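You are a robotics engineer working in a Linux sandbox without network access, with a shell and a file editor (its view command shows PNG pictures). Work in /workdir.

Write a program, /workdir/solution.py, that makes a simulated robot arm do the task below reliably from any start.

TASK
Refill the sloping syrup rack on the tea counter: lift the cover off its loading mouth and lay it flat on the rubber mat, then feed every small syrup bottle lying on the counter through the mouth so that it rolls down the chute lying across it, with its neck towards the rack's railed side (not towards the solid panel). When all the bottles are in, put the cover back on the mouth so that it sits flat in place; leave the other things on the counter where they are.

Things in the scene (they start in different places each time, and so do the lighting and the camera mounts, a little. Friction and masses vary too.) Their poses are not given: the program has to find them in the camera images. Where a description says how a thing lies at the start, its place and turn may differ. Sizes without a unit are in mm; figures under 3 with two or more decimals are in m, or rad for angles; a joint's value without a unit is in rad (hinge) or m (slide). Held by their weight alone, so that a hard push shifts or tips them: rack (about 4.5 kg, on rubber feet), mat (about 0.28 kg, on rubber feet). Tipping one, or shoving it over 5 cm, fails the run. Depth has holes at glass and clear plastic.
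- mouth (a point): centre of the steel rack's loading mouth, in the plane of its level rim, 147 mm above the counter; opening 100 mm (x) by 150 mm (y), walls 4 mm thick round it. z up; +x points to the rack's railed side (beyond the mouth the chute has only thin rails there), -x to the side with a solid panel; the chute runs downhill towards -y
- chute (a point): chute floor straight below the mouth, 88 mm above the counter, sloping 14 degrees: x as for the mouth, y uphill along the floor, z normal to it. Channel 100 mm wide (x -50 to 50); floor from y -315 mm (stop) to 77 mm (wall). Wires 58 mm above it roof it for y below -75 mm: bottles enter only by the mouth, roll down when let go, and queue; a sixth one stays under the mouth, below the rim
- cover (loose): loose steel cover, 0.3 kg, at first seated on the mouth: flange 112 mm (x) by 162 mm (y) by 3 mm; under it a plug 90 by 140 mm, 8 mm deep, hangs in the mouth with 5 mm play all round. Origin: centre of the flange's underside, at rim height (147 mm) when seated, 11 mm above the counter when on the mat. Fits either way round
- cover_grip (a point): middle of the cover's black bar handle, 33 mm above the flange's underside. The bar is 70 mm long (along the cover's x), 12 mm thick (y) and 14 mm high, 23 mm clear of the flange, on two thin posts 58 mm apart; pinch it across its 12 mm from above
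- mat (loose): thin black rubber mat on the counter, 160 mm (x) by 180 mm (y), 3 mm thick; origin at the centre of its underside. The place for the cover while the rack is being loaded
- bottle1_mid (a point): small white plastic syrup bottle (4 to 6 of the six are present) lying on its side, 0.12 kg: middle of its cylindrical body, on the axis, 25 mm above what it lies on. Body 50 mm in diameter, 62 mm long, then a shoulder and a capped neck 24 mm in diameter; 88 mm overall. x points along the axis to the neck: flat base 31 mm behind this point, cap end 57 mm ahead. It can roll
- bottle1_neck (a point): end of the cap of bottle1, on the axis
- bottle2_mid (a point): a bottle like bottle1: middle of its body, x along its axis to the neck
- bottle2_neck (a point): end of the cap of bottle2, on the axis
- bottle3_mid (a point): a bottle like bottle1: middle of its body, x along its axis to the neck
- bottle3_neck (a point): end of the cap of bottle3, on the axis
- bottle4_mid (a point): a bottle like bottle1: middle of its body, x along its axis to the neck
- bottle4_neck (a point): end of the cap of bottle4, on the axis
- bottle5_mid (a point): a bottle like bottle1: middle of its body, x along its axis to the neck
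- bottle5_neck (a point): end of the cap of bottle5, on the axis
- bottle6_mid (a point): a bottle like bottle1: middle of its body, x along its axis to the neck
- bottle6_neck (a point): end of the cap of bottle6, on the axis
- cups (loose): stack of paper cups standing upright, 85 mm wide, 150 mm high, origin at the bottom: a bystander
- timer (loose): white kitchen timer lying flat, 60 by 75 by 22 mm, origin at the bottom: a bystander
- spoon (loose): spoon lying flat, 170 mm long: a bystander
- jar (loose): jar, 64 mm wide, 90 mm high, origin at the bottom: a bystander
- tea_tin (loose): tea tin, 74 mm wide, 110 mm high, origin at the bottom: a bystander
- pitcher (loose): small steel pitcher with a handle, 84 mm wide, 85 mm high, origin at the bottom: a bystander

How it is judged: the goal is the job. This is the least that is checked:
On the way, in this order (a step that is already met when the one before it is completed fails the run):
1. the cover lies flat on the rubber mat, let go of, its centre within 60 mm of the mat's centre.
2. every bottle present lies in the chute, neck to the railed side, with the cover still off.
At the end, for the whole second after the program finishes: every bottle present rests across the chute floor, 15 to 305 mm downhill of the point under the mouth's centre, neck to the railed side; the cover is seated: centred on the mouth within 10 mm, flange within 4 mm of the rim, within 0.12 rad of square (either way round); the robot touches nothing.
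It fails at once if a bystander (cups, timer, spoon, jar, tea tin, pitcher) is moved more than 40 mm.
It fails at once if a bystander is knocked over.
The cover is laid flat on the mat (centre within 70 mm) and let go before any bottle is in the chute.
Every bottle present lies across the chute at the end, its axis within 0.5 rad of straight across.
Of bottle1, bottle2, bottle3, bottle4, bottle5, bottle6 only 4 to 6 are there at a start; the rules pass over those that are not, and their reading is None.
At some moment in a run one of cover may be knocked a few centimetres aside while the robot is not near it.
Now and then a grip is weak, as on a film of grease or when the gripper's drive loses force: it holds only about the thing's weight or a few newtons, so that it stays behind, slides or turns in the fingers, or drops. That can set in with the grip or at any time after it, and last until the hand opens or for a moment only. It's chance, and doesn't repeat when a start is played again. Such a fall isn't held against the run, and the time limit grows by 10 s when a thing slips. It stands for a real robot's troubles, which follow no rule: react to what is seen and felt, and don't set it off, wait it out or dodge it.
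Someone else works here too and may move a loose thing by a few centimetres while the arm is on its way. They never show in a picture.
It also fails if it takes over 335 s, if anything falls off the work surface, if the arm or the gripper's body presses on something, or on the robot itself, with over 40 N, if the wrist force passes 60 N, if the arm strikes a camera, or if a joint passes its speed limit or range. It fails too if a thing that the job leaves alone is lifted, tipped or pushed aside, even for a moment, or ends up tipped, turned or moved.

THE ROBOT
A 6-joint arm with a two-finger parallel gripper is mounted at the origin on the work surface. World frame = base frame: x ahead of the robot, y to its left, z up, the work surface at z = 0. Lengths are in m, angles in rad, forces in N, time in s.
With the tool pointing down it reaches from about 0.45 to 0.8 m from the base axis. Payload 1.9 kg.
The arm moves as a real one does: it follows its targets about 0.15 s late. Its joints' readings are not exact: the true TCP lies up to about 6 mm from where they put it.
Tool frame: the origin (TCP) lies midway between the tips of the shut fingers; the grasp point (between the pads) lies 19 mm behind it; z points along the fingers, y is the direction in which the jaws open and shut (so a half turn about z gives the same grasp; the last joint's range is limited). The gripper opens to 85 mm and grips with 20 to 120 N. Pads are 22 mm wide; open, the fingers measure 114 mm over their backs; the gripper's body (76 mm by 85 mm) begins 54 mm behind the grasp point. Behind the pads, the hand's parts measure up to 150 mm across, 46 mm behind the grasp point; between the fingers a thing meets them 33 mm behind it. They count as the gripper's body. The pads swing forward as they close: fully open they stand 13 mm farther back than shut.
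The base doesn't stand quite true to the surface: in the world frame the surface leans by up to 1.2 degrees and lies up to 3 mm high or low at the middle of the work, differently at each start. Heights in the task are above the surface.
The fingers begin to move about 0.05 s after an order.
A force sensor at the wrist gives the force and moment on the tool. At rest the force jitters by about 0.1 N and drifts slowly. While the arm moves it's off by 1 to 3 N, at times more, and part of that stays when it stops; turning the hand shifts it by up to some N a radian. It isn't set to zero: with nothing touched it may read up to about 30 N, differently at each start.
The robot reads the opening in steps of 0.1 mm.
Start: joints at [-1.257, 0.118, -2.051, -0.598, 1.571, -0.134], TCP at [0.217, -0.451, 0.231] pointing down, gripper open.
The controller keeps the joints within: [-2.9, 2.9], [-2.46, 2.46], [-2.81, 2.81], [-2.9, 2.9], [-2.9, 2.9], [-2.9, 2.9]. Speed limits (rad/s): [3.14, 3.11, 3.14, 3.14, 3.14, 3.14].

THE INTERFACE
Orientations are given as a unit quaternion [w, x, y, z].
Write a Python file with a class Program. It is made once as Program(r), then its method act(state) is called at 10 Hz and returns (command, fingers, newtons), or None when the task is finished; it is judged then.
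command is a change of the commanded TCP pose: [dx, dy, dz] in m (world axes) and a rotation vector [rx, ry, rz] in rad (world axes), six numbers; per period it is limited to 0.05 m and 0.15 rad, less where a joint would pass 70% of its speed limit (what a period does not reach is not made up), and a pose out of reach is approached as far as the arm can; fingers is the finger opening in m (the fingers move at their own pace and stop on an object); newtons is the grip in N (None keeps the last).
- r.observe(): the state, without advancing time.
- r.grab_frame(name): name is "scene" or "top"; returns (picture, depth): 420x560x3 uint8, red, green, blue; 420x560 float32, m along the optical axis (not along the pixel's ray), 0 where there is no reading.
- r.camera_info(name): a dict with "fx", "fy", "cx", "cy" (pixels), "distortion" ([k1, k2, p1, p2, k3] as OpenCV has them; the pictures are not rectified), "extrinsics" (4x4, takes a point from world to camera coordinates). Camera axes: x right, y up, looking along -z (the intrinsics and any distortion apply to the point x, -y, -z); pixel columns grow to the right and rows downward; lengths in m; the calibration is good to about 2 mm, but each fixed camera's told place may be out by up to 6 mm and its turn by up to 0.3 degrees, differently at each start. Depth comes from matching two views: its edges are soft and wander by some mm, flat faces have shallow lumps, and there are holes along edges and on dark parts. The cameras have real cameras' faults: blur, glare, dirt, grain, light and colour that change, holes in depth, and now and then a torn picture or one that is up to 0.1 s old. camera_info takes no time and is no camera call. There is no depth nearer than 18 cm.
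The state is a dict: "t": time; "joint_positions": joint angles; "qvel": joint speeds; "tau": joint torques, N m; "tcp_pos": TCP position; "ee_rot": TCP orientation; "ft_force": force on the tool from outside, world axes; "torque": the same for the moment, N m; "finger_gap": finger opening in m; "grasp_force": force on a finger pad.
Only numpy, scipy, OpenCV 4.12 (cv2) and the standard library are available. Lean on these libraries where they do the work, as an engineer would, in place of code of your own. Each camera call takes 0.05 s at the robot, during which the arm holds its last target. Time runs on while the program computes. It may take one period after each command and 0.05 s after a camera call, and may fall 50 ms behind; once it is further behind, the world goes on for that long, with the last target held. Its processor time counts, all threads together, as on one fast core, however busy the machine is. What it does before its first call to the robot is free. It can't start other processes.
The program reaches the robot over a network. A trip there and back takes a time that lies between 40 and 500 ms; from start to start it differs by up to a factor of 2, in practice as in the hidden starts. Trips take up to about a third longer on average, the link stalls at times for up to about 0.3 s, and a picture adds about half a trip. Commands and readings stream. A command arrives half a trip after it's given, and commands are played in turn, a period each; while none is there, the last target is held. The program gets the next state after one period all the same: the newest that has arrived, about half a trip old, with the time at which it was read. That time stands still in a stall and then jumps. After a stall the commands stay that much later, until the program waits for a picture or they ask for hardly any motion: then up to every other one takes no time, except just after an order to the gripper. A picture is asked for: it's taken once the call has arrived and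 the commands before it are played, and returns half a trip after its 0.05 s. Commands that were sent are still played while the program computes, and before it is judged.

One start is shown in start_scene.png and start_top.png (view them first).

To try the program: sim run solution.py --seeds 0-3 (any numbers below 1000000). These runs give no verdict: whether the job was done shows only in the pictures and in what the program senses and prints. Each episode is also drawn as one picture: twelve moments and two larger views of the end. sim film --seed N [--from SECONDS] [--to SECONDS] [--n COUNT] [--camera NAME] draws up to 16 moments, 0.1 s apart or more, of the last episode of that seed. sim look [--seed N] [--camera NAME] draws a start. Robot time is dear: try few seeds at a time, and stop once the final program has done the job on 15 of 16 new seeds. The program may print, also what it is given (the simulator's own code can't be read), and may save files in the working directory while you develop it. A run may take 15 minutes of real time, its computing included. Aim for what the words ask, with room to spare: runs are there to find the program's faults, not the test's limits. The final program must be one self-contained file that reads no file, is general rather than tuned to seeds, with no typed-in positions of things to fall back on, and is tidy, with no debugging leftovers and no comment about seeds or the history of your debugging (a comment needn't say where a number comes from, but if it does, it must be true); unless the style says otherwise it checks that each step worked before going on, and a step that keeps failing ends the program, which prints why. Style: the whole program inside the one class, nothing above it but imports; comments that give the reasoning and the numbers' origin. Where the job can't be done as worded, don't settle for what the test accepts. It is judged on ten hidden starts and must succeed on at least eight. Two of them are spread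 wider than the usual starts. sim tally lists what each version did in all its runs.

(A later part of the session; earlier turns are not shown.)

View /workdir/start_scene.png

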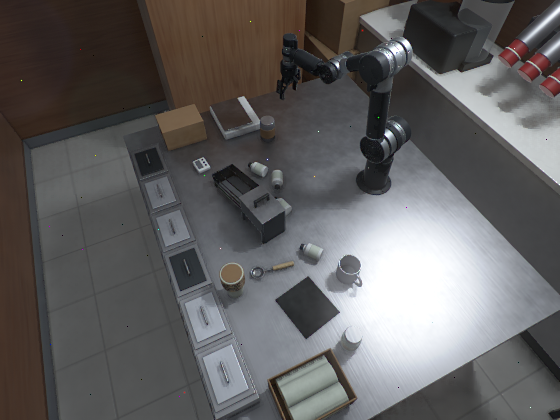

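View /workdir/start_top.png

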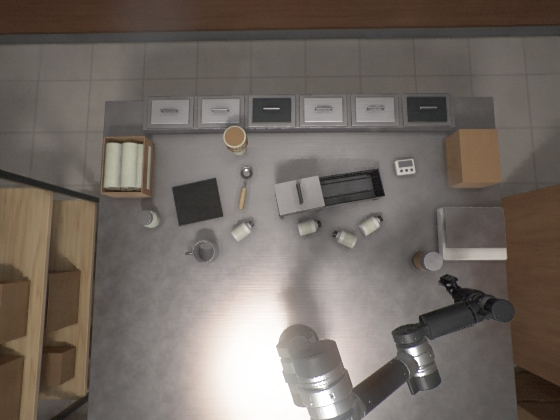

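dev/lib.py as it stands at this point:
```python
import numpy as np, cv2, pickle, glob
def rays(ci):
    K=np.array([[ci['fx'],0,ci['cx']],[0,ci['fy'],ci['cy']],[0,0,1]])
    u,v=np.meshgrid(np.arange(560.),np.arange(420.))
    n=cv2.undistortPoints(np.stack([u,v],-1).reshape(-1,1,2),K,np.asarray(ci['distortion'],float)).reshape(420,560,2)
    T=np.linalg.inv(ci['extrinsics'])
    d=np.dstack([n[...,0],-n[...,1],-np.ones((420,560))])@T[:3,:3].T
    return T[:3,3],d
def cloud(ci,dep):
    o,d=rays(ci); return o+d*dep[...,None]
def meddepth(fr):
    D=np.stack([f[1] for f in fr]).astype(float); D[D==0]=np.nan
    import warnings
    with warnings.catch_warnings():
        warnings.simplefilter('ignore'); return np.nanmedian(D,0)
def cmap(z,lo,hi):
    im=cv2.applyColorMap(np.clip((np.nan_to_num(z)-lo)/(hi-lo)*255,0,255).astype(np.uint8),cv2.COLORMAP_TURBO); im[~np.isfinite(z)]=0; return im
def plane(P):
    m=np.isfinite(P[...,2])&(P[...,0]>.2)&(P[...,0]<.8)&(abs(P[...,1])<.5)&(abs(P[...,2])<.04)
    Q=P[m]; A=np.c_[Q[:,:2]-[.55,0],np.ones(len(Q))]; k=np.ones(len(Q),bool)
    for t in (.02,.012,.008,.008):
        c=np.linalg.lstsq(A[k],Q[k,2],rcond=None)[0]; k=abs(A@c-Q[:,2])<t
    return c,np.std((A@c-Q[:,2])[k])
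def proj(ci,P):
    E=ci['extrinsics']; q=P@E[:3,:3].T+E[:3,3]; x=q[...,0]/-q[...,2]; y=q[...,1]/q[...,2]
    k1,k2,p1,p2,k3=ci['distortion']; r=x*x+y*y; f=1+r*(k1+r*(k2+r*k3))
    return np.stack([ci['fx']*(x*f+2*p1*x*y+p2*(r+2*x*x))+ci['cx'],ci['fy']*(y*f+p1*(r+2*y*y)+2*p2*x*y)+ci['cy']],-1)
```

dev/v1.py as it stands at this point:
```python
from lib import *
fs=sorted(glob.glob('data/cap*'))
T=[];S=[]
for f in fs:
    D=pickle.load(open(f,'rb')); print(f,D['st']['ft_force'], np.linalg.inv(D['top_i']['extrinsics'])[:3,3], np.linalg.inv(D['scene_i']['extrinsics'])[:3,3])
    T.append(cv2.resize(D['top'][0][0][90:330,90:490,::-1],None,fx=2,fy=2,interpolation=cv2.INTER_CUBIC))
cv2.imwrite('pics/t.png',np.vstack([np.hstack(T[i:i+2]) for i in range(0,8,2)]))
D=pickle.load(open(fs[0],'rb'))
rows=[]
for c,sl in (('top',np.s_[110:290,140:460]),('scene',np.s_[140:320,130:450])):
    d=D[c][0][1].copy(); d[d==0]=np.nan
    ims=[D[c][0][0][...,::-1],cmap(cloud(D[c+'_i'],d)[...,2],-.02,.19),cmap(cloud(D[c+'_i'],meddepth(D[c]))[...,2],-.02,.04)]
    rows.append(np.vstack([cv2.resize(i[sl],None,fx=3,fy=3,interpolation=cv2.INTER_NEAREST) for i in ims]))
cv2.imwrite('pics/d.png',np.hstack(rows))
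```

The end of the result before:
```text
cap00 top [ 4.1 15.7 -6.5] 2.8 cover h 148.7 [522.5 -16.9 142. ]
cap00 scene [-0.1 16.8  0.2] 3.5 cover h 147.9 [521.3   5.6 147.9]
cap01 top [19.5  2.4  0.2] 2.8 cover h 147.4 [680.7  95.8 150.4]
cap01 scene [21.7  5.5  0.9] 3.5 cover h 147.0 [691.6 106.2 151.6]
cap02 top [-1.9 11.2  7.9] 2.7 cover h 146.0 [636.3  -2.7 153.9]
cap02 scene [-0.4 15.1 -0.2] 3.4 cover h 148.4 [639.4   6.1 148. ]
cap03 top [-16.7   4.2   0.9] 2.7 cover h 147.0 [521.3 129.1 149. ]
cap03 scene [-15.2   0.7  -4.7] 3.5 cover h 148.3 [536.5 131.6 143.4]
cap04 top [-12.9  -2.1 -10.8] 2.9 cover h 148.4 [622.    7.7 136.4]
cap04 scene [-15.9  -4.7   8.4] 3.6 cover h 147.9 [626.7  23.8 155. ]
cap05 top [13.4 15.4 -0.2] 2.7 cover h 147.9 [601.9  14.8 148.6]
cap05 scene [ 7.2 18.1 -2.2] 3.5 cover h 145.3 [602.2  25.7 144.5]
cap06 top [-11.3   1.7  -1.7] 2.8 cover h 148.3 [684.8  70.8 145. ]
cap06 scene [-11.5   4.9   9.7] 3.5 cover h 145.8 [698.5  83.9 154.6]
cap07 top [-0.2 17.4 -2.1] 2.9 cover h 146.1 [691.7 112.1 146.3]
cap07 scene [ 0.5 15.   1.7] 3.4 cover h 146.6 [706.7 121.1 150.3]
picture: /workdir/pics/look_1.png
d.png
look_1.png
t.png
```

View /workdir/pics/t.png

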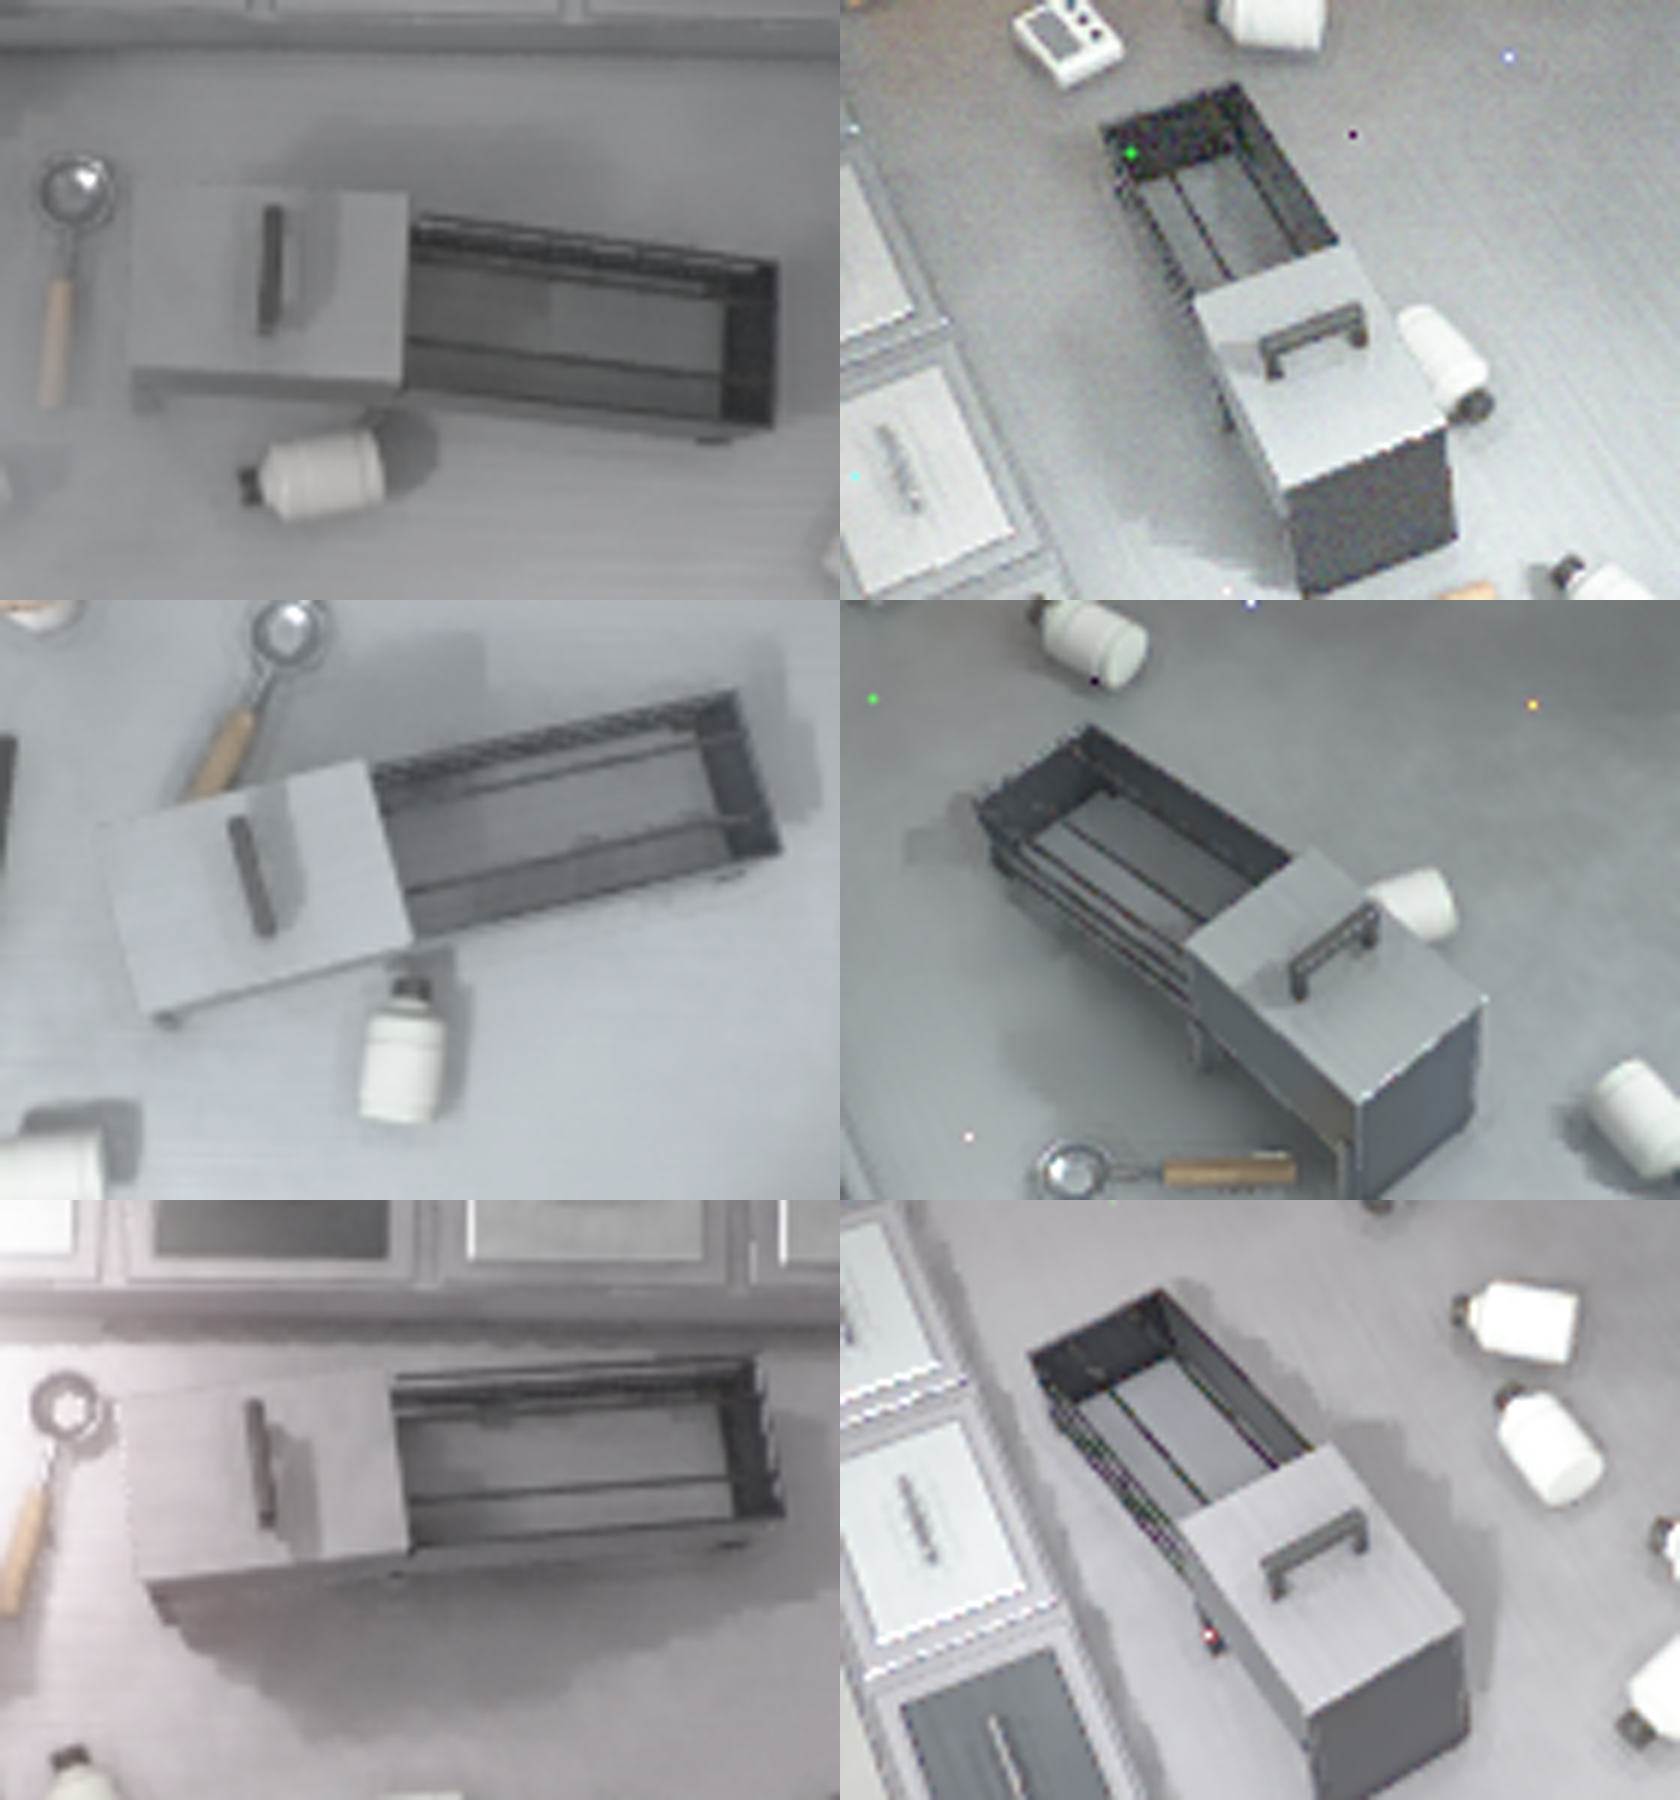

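```bash
cd /workdir; cat > dev/v3.py <<'E'
from lib import *
from scipy.spatial.transform import Rotation as Ro
# rectify the rack on the plane of the wires, using the depth-only pose, to read off its visible features
fs=sorted(glob.glob('data/cap*'))
out=[]
for f in fs[1:7]:
    D=pickle.load(open(f,'rb')); row=[]
    for c in ('top','scene'):
        ci=D[c+'_i']; o,d=rays(ci); dep=meddepth(D[c]); pl,_=plane(o+d*dep[...,None])
        dep*=o[2]/(o[2]-pl[2]); P=o+d*dep[...,None]; pl,_=plane(P)
        h=P[...,2]-pl[0]*(P[...,0]-.55)-pl[1]*P[...,1]-pl[2]
        if c=='top':
            m=(abs(h-.15)<.03)&(P[...,0]>.45)&(P[...,0]<.82)&(abs(P[...,1])<.22)
            m=cv2.morphologyEx(m.astype(np.uint8),cv2.MORPH_CLOSE,np.ones((3,3)))
            n,l,st,_=cv2.connectedComponentsWithStats(m); m=(l==1+np.argmax(st[1:,4]))&np.isfinite(h)
            Q=P[m][:,:2]; ctr=Q.mean(0); yaw=np.radians(cv2.minAreaRect(Q.astype(np.float32))[2]); yaw=(yaw+np.pi/4)%(np.pi/2)-np.pi/4
            print(ctr,yaw)
        X,Y=np.meshgrid(np.arange(-.1,.1,.0006),np.arange(.1,-.38,-.0006),indexing='ij')
        Z=np.where(Y<-.085,.088+Y*np.tan(np.radians(14))+.058/np.cos(np.radians(14)),.15)
        W=np.dstack([ctr[0]+X*np.cos(yaw)-Y*np.sin(yaw),ctr[1]+X*np.sin(yaw)+Y*np.cos(yaw),Z]); W[...,2]+=pl[0]*(W[...,0]-.55)+pl[1]*W[...,1]
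        uv=proj(ci,W).astype(np.float32)
        im=cv2.remap((255*(np.mean([x[0] for x in D[c]],0)/255)**.7).astype(np.uint8)[...,::-1].copy(),uv,None,cv2.INTER_CUBIC)
        for x in (-.05,0,.05): im[int((x+.1)/.0006),::6]=(0,0,255)
        for y in (0,-.1,-.2,-.3): im[::6,int((.1-y)/.0006)]=(0,0,255)
        row.append(im[::-1])
    out.append(np.hstack(row))
cv2.imwrite('pics/t.png',np.vstack(out))
E
python3 dev/v3.py
```

View /workdir/pics/t.png

```text
[0.68115778 0.09445184] 0.18414364107277004
[ 0.63726485 -0.00372778] -0.009058076657631808
[0.52290454 0.13062286] 0.2904590291595508
[0.62064211 0.00783   ] -0.014342187734512457
[0.60245154 0.01506673] 0.0687053408393814
[0.68380538 0.06905299] 0.07774471295154484
```

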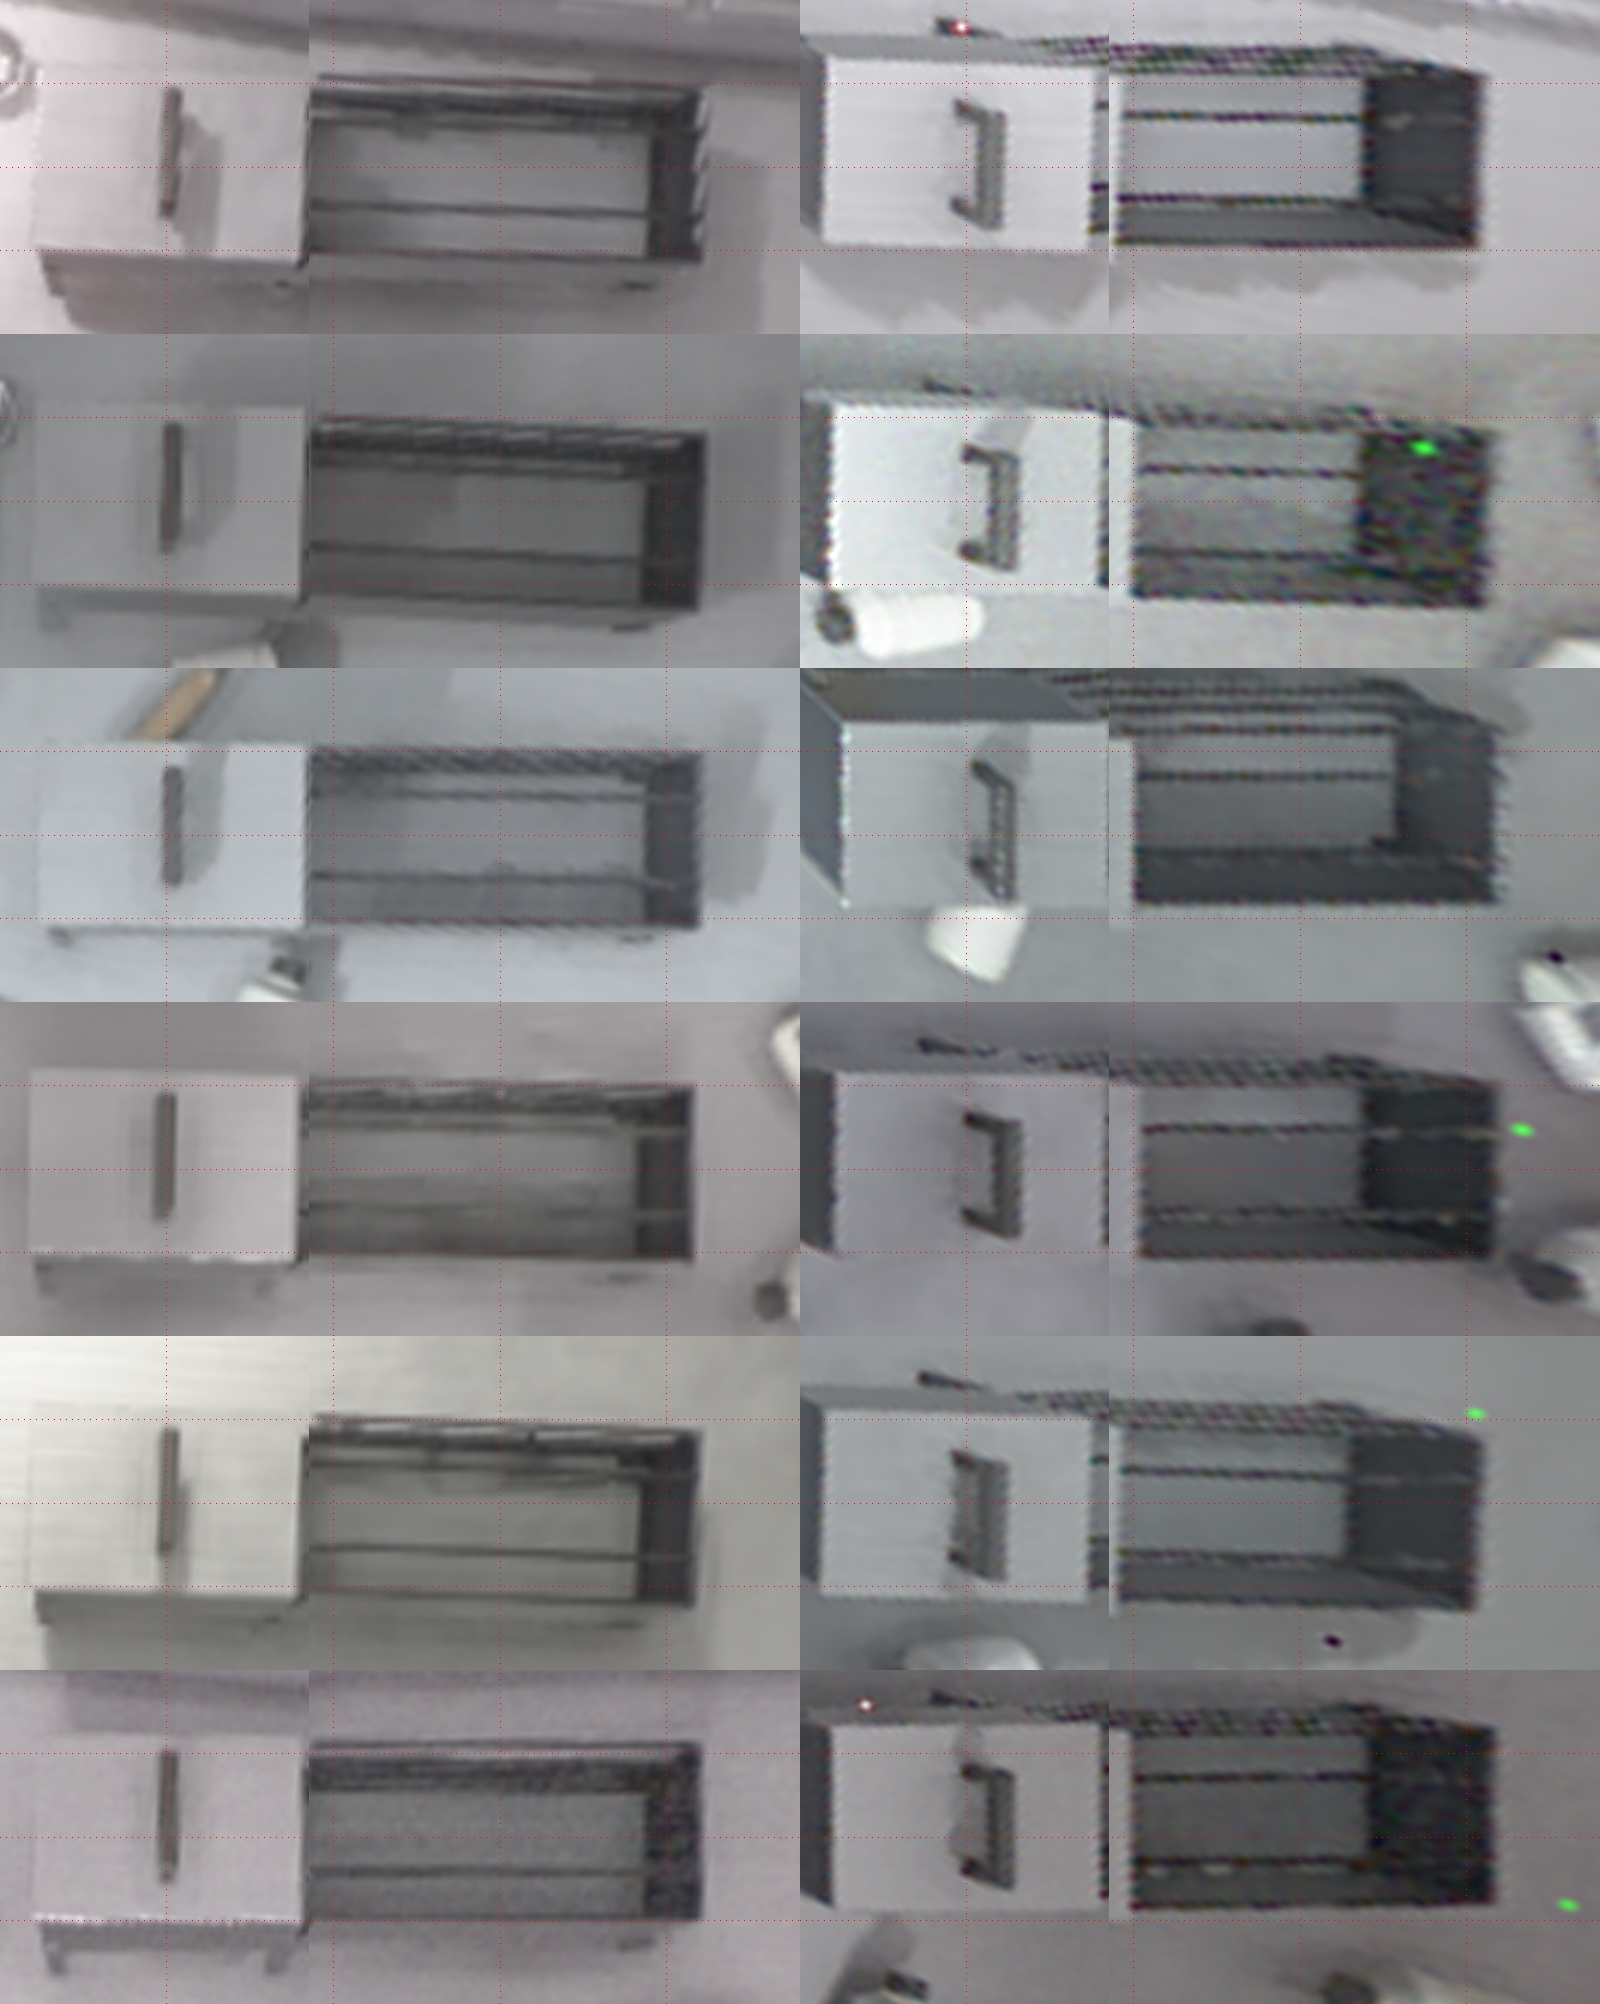

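```bash
cd /workdir; cat > dev/vision.txt <<'E'
    # ------------------------------------------------------------------ cameras

    def grab(self, count):
        """Median of `count` pictures from each camera: {name: (grey, depth)}; holes are NaN."""
        shots = {name: [] for name in self.cams}
        for _ in range(count):
            for name in self.cams:
                shots[name].append(self.r.grab_frame(name))
        views = {}
        for name, frames in shots.items():
            grey = np.median([f[0].mean(2, dtype=np.float32) for f in frames], axis=0)
            depths = np.array([f[1] for f in frames])
            seen = (depths > 0).sum(0)
            depth = np.where(seen > 0, depths.sum(0) / np.maximum(seen, 1), np.nan)
            views[name] = (cv2.GaussianBlur(grey, (0, 0), 0.5), depth.astype(np.float32))
        return views

    def make_camera(self, name):
        info = self.r.camera_info(name)
        K = np.array([[info["fx"], 0, info["cx"]], [0, info["fy"], info["cy"]], [0, 0, 1]])
        dist = np.asarray(info["distortion"], float)
        pixels = np.stack(np.meshgrid(np.arange(560.0), np.arange(420.0)), -1)
        flat = cv2.undistortPoints(pixels.reshape(-1, 1, 2), K, dist).reshape(420, 560, 2)
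        pose = np.linalg.inv(info["extrinsics"])
        return {"K": K.tolist(), "dist": dist.tolist(), "scale": 1.0, "eye": pose[:3, 3],
                "R": pose[:3, :3] @ np.diag([1.0, -1.0, -1.0]),
                "rays": np.dstack([flat, np.ones((420, 560))]).astype(np.float32)}

    def cloud(self, name, views):
        cam = self.cams[name]
        return cam["eye"] + (cam["rays"] * views[name][1][..., None] * cam["scale"]) @ cam["R"].T

    def sample(self, name, image, points):
        """Values of `image` at the projections of points (n, m, 3), and the points' depths.
        cv2.projectPoints is too slow for a million points: it always makes the Jacobian too."""
        cam = self.cams[name]
        q = (points - cam["eye"]).astype(np.float32) @ cam["R"].astype(np.float32)
        x, y = q[..., 0] / q[..., 2], q[..., 1] / q[..., 2]
        k1, k2, p1, p2, k3 = cam["dist"]
        (fx, _, cx), (_, fy, cy), _ = cam["K"]
        rr = x * x + y * y
        radial = 1 + rr * (k1 + rr * (k2 + rr * k3))
        u = fx * (x * radial + 2 * p1 * x * y + p2 * (rr + 2 * x * x)) + cx
        v = fy * (y * radial + 2 * p2 * x * y + p1 * (rr + 2 * y * y)) + cy
        return cv2.remap(image, u, v, cv2.INTER_LINEAR, borderMode=cv2.BORDER_REPLICATE), q[..., 2]

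    def gap_behind(self, name, views, points):
        """How far behind each of points (m, 3) the seen surface lies; negative if it hides them."""
        seen, own = self.sample(name, views[name][1], points[None])
        return (seen * self.cams[name]["scale"] - own)[0]

    def level_cameras(self, views):
        """Put both cameras in the counter frame, in which the counter is z = 0."""
        middle, turns = np.array([0.55, 0.0, 0.0]), []
        for name, cam in self.cams.items():
            p = self.cloud(name, views)[::2, ::2].reshape(-1, 3) - middle
            p = p[(abs(p[:, 0] + 0.05) < 0.3) & (abs(p[:, 1]) < 0.5) & (abs(p[:, 2]) < 0.04)]
            A, keep = np.c_[p[:, :2], np.ones(len(p))], np.ones(len(p), bool)
            for band in (0.02, 0.012, 0.008, 0.008):
                plane = np.linalg.lstsq(A[keep], p[keep, 2], rcond=None)[0]
                keep = abs(A @ plane - p[:, 2]) < band
            # The counter is within 3 mm of z = 0 here but depth puts it up to 11 mm off,
            # so the offset is taken as an error in the depth's scale.
            cam["scale"] = cam["eye"][2] / (cam["eye"][2] - plane[2])
            turns.append([plane[1], -plane[0], 0.0])
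            back = Rotation.from_rotvec(turns[-1]).as_matrix().T
            cam["R"], cam["eye"] = back @ cam["R"], back @ (cam["eye"] - middle) + middle
        self.lean = Rotation.from_rotvec(np.mean(turns, axis=0))
        self.origin = middle - self.lean.apply(middle)

    def align_cameras(self, pairs):
        """Move each camera half way to the other, given {name: xy of the same things}."""
        seen = {name: np.array(xy) @ [1, 1j] for name, xy in pairs.items()}
        mean = np.mean(list(seen.values()), axis=0)
        for name, cam in self.cams.items():
            a, b = seen[name] - seen[name].mean(), mean - mean.mean()
            # Turn and scale as one complex factor, drawn towards 1 as both are known to be small.
            factor = (np.vdot(a, b) + 0.02) / (np.vdot(a, a) + 0.02)
            eye = factor * (cam["eye"][:2] @ [1, 1j] - seen[name].mean()) + mean.mean()
            cam["eye"] = np.array([eye.real, eye.imag, cam["eye"][2] * abs(factor)])
            cam["R"] = Rotation.from_euler("z", np.angle(factor)).as_matrix() @ cam["R"]
            cam["scale"] *= abs(factor)

    # ------------------------------------------------------------------ outline models
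    # A pose is [x, y, z, yaw, pitch, roll] in the counter frame. An outline, made for the
    # direction `view` to the camera, is a list of rows [inner point, outer point, sign, weight]:
    # sign +1 if the inner point is the brighter one, -1 if the darker, 0 if it may be either.

    @staticmethod
    def turn(pose):
        return Rotation.from_euler("ZYX", np.asarray(pose)[..., 3:])

    def place(self, pose, local):
        return self.turn(pose).apply(local) + pose[:3]

    def relative(self, pose, points):
        return self.turn(pose).inv().apply(np.asarray(points) - pose[:3])

    def edge(self, points, outward, view, sign, weight=1.0, ridge=False):
        points = np.asarray(points, float)
        normal = np.cross(np.gradient(points, axis=0), view)
        normal *= np.sign(np.sum(normal * outward, axis=1, keepdims=True) + 1e-12)
        normal *= 0.0035 / (np.linalg.norm(normal, axis=1, keepdims=True) + 1e-12)  # one pixel
        ends = (points, points + 1.5 * normal) if ridge else (points - normal, points + normal)
        return np.c_[ends[0], ends[1], np.tile([sign, weight], (len(points), 1))]

    def round_outline(self, view, x0, x1, radius, z, counts, sign, end_weights):
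        """Silhouette of a cylinder along x, with the outer halves of its end circles."""
        side = np.cross([1.0, 0, 0], view)
        side /= np.linalg.norm(side)
        up, rows = np.cross(side, [1.0, 0, 0]), []
        for s in (-1, 1):
            line = np.linspace([x0 + 0.003, 0, z], [x1 - 0.003, 0, z], counts[0]) + s * radius * side
            rows.append(self.edge(line, s * side, view, sign))
        angle = np.linspace(-1.0, 1.0, counts[1])[:, None]
        for x, s, weight in ((x0, -1, end_weights[0]), (x1, 1, end_weights[1])):
            bulge = up if s * view[0] < 0 else -up
            arc = [x, 0, z] + radius * (np.sin(angle) * side + np.cos(angle) * bulge)
            rows.append(self.edge(arc, [s, 0, 0], view, sign, weight))
        return rows

    def bottle_outline(self, view):
        body = self.round_outline(view, -0.031, 0.031, 0.025, 0, (10, 10), 0, (1, 0))
        cap = self.round_outline(view, self.CAP_START, 0.057, 0.012, 0, (2, 5), -1, (2, 1.5))
        if view[0] < -0.45:  # seen from behind, the shoulder hides the start of the cap
            cap[2][:, 7] = 0
        return np.vstack(body + cap)

    def cover_outline(self, view):
        rows = self.round_outline(view, -0.035, 0.035, 0.007, 0.033, (12, 3), -1, (2, 2))
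        corners = np.array([[1, 1, 1], [-1, 1, 1], [-1, -1, 1], [1, -1, 1]]) * [0.056, 0.081, 0.003]
        for a, b in zip(corners, np.roll(corners, 1, axis=0)):
            rows.append(self.edge(np.linspace(a, b, 14)[1:-1], a + b, view, 0, 0.5))
        return np.vstack(rows)

    def mat_outline(self, view):
        corners = np.array([[1, 1, 1], [-1, 1, 1], [-1, -1, 1], [1, -1, 1]]) * [0.08, 0.09, 0.002]
        return np.vstack([self.edge(np.linspace(a, b, 14)[1:-1], a + b, view, -1)
                          for a, b in zip(corners, np.roll(corners, 1, axis=0))])

    def chute_point(self, x, y, z):
        """Chute coordinates to those of the rack, whose origin is on the counter below the mouth."""
        c, s = np.cos(self.SLOPE), np.sin(self.SLOPE)
        return np.array([x, c * y - s * z, self.FLOOR + s * y + c * z])

    def rack_outline(self, view):
        """Roof wires, panel and stop; the sizes not given in the task were read off pictures."""
        def line(a, b, count):
            return np.linspace(self.chute_point(*a), self.chute_point(*b), count)
        rows = [self.edge(line((x, -0.12, 0.06), (x, -0.25, 0.06), 14), [s, 0, 0], view, -1, ridge=True)
                for x in (-0.025, 0.025) for s in (-1, 1)]
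        rows.append(self.edge(line((-0.053, -0.12, self.PANEL), (-0.053, -0.31, self.PANEL), 20), [-1, 0, 0], view, -1))
        rows.append(self.edge(line((-0.045, -0.318, self.STOP), (0.045, -0.318, self.STOP), 14), [0, -1, 0], view, -1))
        rows.append(self.edge(line((-0.02, -0.315, 0), (0.02, -0.315, 0), 8), [0, 1, 0], view, -1))
        return np.vstack(rows)

    # ------------------------------------------------------------------ fitting

    def scores(self, outline, pose, trials, views, hidden=0.05):
        """Mean edge contrast of the outline at each trial pose near `pose`, and the share of the
        outline in sight. Parts that lie over `hidden` behind the seen surface don't count."""
        turns, total, weight, full = self.turn(trials).as_matrix(), 0.0, 1e-6, 0.0
        for name in views:
            view = self.relative(pose, self.cams[name]["eye"])
            rows = outline(view / np.linalg.norm(view))
            full += rows[:, 7].sum()
            middles = self.place(pose, (rows[:, :3] + rows[:, 3:6]) / 2)
            rows = rows[~(self.gap_behind(name, views, middles) < -hidden) & (rows[:, 7] > 0)]
            if len(rows) == 0:
                continue
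            points = rows[:, :6].reshape(-1, 3) @ turns.transpose(0, 2, 1) + trials[:, None, :3]
            grey = self.sample(name, views[name][0], points)[0]
            # Relative contrast ignores the lighting; its root keeps one strong edge from ruling.
            step = (grey[:, ::2] - grey[:, 1::2]) / (grey.mean(1, keepdims=True) + 20)
            step = np.where(rows[:, 6] == 0, abs(step), step * rows[:, 6])
            total = total + (np.sign(step) * (np.sqrt(abs(step) + 0.02) - np.sqrt(0.02))) @ rows[:, 7]
            weight += rows[:, 7].sum()
        return total / max(weight, 0.4 * full) + np.zeros(len(trials)), weight / full

    @staticmethod
    def grid(steps, counts):
        axes = [s * np.arange(-n, n + 1) if s else [0.0] for s, n in zip(steps, np.resize(counts, 6))]
        return np.stack(np.meshgrid(*axes, indexing="ij"), -1).reshape(-1, 6)

    def refine(self, outline, pose, steps, views, first=2, hidden=0.05):
        """Grid search round `pose`, then finer ones. Returns pose, score and share in sight."""
        free = np.count_nonzero(steps)
        for shrink, count in ((1, first), (0.5, 2 if free < 5 else 1), (0.4, 1), (0.25, 1), (0.12, 1)):
            trials = pose + self.grid(np.multiply(steps, shrink), count)
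            values, share = self.scores(outline, pose, trials, views, hidden)
            pose = trials[values.argmax()]
        return pose, values.max(), share

    def search(self, outline, centre, yaws, reach, views, hidden=0.05):
        """Best level pose within `reach` of `centre` at any of the given turns."""
        offsets, found = self.grid([0.004, 0.004, 0, 0, 0, 0], int(round(reach / 0.004))), []
        for yaw in yaws:
            pose = np.r_[centre, yaw, 0, 0]
            values = self.scores(outline, pose, pose + offsets, views, hidden)[0]
            found.append((values.max(), pose + offsets[values.argmax()]))
        found.sort(key=lambda f: -f[0])
        steps = [0.002, 0.002, 0, 0.05, 0, 0]
        return max((self.refine(outline, f[1], steps, views, hidden=hidden) for f in found[:3]),
                   key=lambda f: f[1])

    # ------------------------------------------------------------------ finding things

    def overhead(self, name, image, z):
        """A camera's image redrawn on the level plane at height z, on the cells of self.cells."""
        return self.sample(name, image, self.cells + [0, 0, z])[0]

    def heights(self, views, z):
        """Height of what the top camera sees through each cell of the plane at height z."""
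        height = self.cloud("top", views)[..., 2].astype(np.float32)
        nearest = ndimage.distance_transform_edt(np.isnan(height), return_distances=False, return_indices=True)
        return self.overhead("top", height[tuple(nearest)], z)

    def match(self, image, shape, half, yaws):
        """Place and turn at which shape(x, y) best fits the overhead image, by least squares
        over the cells where it isn't NaN."""
        n = int(half / self.CELL)
        x, y = np.mgrid[-n:n + 1, -n:n + 1] * self.CELL
        padded, best = cv2.copyMakeBorder(image.astype(np.float32), n, n, n, n, cv2.BORDER_REPLICATE), None
        for yaw in yaws:
            template = shape(np.cos(yaw) * x + np.sin(yaw) * y, np.cos(yaw) * y - np.sin(yaw) * x)
            mask = np.isfinite(template).astype(np.float32)
            error = cv2.matchTemplate(padded, np.nan_to_num(template).astype(np.float32), cv2.TM_SQDIFF, mask=mask)
            error = np.where(self.reachable, error / mask.sum(), np.inf)
            cell = np.unravel_index(error.argmin(), error.shape)
            if best is None or error[cell] < best[0]:
                best = (error[cell], self.cells[cell], yaw)
        return best[1], best[2]

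    def find_rack(self, views):
        # The covered mouth is the only 112 by 162 mm plateau at its height.
        def plateau(x, y):
            beyond = np.maximum(abs(x) - 0.056, abs(y) - 0.081)
            return np.where(beyond < 0, 1.0, np.where(beyond < 0.025, 0.0, np.nan))
        level = abs(self.heights(views, self.RIM) - self.RIM - 0.01) < 0.035
        centre, yaw = self.match(level, plateau, 0.13, np.arange(0, np.pi, 0.1))
        # The chute leaves it on the side where more stands above the counter.
        raised, pose = self.heights(views, 0.06) > 0.02, np.r_[centre, yaw, 0, 0]
        x, y, _ = self.relative(pose, self.cells[raised]).T
        strip = (abs(x) < 0.06) & (abs(abs(y) - 0.17) < 0.07)
        if (strip & (y > 0)).sum() > (strip & (y < 0)).sum():
            yaw -= np.pi
        yaw = self.wrap(yaw)
        return self.search(self.rack_outline, centre, yaw + np.arange(-0.15, 0.16, 0.025), 0.028,
                           {"top": views["top"]})

    def find_mat(self, views):
        def square(x, y):
            beyond = np.maximum(abs(x) - 0.08, abs(y) - 0.09)
            return np.where(beyond < 0, 1.0, np.where(beyond < 0.016, 0.0, np.nan))
        grey = self.overhead("top", views["top"][0], 0.0)
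        surround = cv2.morphologyEx(cv2.blur(grey, (3, 3)), cv2.MORPH_CLOSE, np.ones((65, 65), np.uint8))
        dark = np.clip(3 * (1 - grey / (surround + 1)), 0, 1) * (abs(self.heights(views, 0.0)) < 0.018)
        centre, yaw = self.match(dark, square, 0.14, np.arange(0, np.pi, 0.13))
        return self.search(self.mat_outline, centre, yaw + np.array([0, 0.07, -0.07, np.pi / 2]), 0.012, views)

    def in_rack(self, points, margin):
        x, y, _ = self.relative(self.rack, np.reshape(points, (-1, 3))).T
        return ((abs(x) < 0.054 + margin) & (y < 0.079 + margin) & (y > -0.325 - margin)).reshape(np.shape(points)[:-1])

    def find_bottles(self, views):
        """Poses of the bottles that lie outside the rack."""
        height = self.heights(views, 0.04)
        smooth = cv2.GaussianBlur(height, (0, 0), 2.0)
        # A bottle is a hump some 40 mm high in the soft depth; the timer stays under 25 mm.
        humps = np.minimum(smooth, 0.07) * (ndimage.maximum_filter(smooth, 7) < 0.08) * ~self.in_rack(self.cells, 0.015)
        peaks = (humps == ndimage.maximum_filter(humps, 11)) & (humps > 0.026) & self.reachable
        ring = np.linspace(0, 2 * np.pi, 24, endpoint=False)
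        ring = np.c_[0.06 * np.cos(ring), 0.06 * np.sin(ring), np.zeros(24)]
        found = []
        for cell in self.cells[peaks]:
            around = ndimage.map_coordinates(height, (cell + ring - self.cells[0, 0])[:, :2].T / self.CELL, order=1, mode="nearest")
            if np.mean(around < 0.018) < 0.35:
                continue
            pose, score, _ = self.search(self.bottle_outline, cell + [0, 0, self.RADIUS], np.arange(0, 6.28, 0.26), 0.016, views)
            spine = self.place(pose, np.linspace([-0.018, 0, 0], [0.024, 0, 0], 8))
            top = ndimage.map_coordinates(height, (spine - self.cells[0, 0])[:, :2].T / self.CELL, order=1, mode="nearest")
            found.append((score, pose, top.min(), top.max(), np.mean(around < 0.018)))
        return found
E
cat > dev/head0.txt <<'E'
import cv2
import numpy as np
from scipy import ndimage
from scipy.spatial.transform import Rotation
class Program:
    RIM=.147;FLOOR=.088;SLOPE=np.radians(14);RADIUS=.025;CELL=.004;CAP_START=.045;PANEL=.06;STOP=.06
    @staticmethod
    def wrap(a): return (a+np.pi)%(2*np.pi)-np.pi
    def __init__(self,r):
        self.r=r
        x,y=np.mgrid[0.05:0.95:self.CELL,-0.7:0.7:self.CELL]
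        self.cells=np.dstack([x,y,0*x]); self.reachable=(abs(np.hypot(x,y)-.59)<.27)
        self.cams={n:self.make_camera(n) for n in ('top','scene')}
E
cat > dev/off.py <<'E'
import numpy as np,cv2,pickle,glob,time,sys
cv2.setNumThreads(1)
np.set_printoptions(precision=4,suppress=True,linewidth=200)
class Stub:
    def __init__(s,D): s.D=D; s.k={'top':0,'scene':0}
    def camera_info(s,n): return s.D[n+'_i']
    def grab_frame(s,n): s.k[n]+=1; return s.D[n][(s.k[n]-1)%len(s.D[n])]
def uv(p,name,pts):
    U,V=np.meshgrid(np.arange(560,dtype=np.float32),np.arange(420,dtype=np.float32))
    return np.c_[p.sample(name,U,pts[None])[0][0],p.sample(name,V,pts[None])[0][0]]
def crop(p,views,name,outline,pose,half=20,z=6,ctr=None):
    c=uv(p,name,(pose[:3] if ctr is None else ctr)[None])[0].astype(int)
    g=cv2.getRectSubPix(views[name][0],(2*half+1,2*half+1),(float(c[0]),float(c[1])))
    g=np.clip(g/np.percentile(g,99)*240,0,255)
    im=cv2.cvtColor(cv2.resize(g.astype(np.uint8),None,fx=z,fy=z,interpolation=cv2.INTER_CUBIC),cv2.COLOR_GRAY2BGR)
    v=p.relative(pose,p.cams[name]['eye']); rows=outline(v/np.linalg.norm(v)); rows=rows[rows[:,7]>0]
    for q in uv(p,name,p.place(pose,(rows[:,:3]+rows[:,3:6])/2)):
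        q=(q-c+half+.5)*z-.5; cv2.circle(im,(int(round(q[0])),int(round(q[1]))),1,(0,0,255),-1)
    return im
def tile(ims,n):
    ims=ims+[ims[0]*0]*(-len(ims)%n); return np.vstack([np.hstack(ims[i:i+n]) for i in range(0,len(ims),n)])
E
cat > dev/t1.py <<'E'
from off import *
exec(open('dev/head0.txt').read()+open('dev/vision.txt').read())
B=[];Rk=[]
for f in sorted(glob.glob('data/cap*')):
    p=Program(Stub(pickle.load(open(f,'rb')))); t=time.process_time()
    V=p.grab(3); p.level_cameras(V); T=[time.process_time()]
    p.rack,s,_=p.find_rack(V); T+=[time.process_time()]
    r2,s2,_=p.search(p.rack_outline,p.rack[:3],p.rack[3]+np.array([-.02,0,.02]),.028,{'scene':V['scene']})
    c={n:p.search(p.cover_outline,r[:3]+[0,0,.147],[r[3]],.012,{n:V[n]}) for n,r in (('top',p.rack),('scene',r2))}
    print(f,p.rack[:4],round(s,2),'scene-top',(r2-p.rack)[:4]*1000,round(s2,2),'\n   cover-rack',[((c[n][0]-r)[[0,1,3]]*1000).round(1) for n,r in (('top',p.rack),('scene',r2))],c['top'][1],c['scene'][1])
    Rk+=[crop(p,V,n,p.rack_outline,r,45,4,p.place(r,[0,-.21,.08])) for n,r in (('top',p.rack),('scene',r2))]
    p.align_cameras({'top':[p.rack[:2]],'scene':[r2[:2]]}); p.rack=(p.rack+r2)/2
    T+=[time.process_time()];m,s,_=p.find_mat(V); T+=[time.process_time()]; print('   mat',m[:4],s)
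    for b in p.find_bottles(V):
        print('    b',round(b[0],3),b[1][:4],np.array(b[2:]),p.relative(p.rack,b[1][:3])[:2]); B+=[crop(p,V,n,p.bottle_outline,b[1],17,4) for n in V]
    T+=[time.process_time()]; print(np.diff([t]+T))
cv2.imwrite('pics/t.png',tile(B,14)); cv2.imwrite('pics/d.png',tile(Rk,4))
E
OMP_NUM_THREADS=1 python3 dev/t1.py
```

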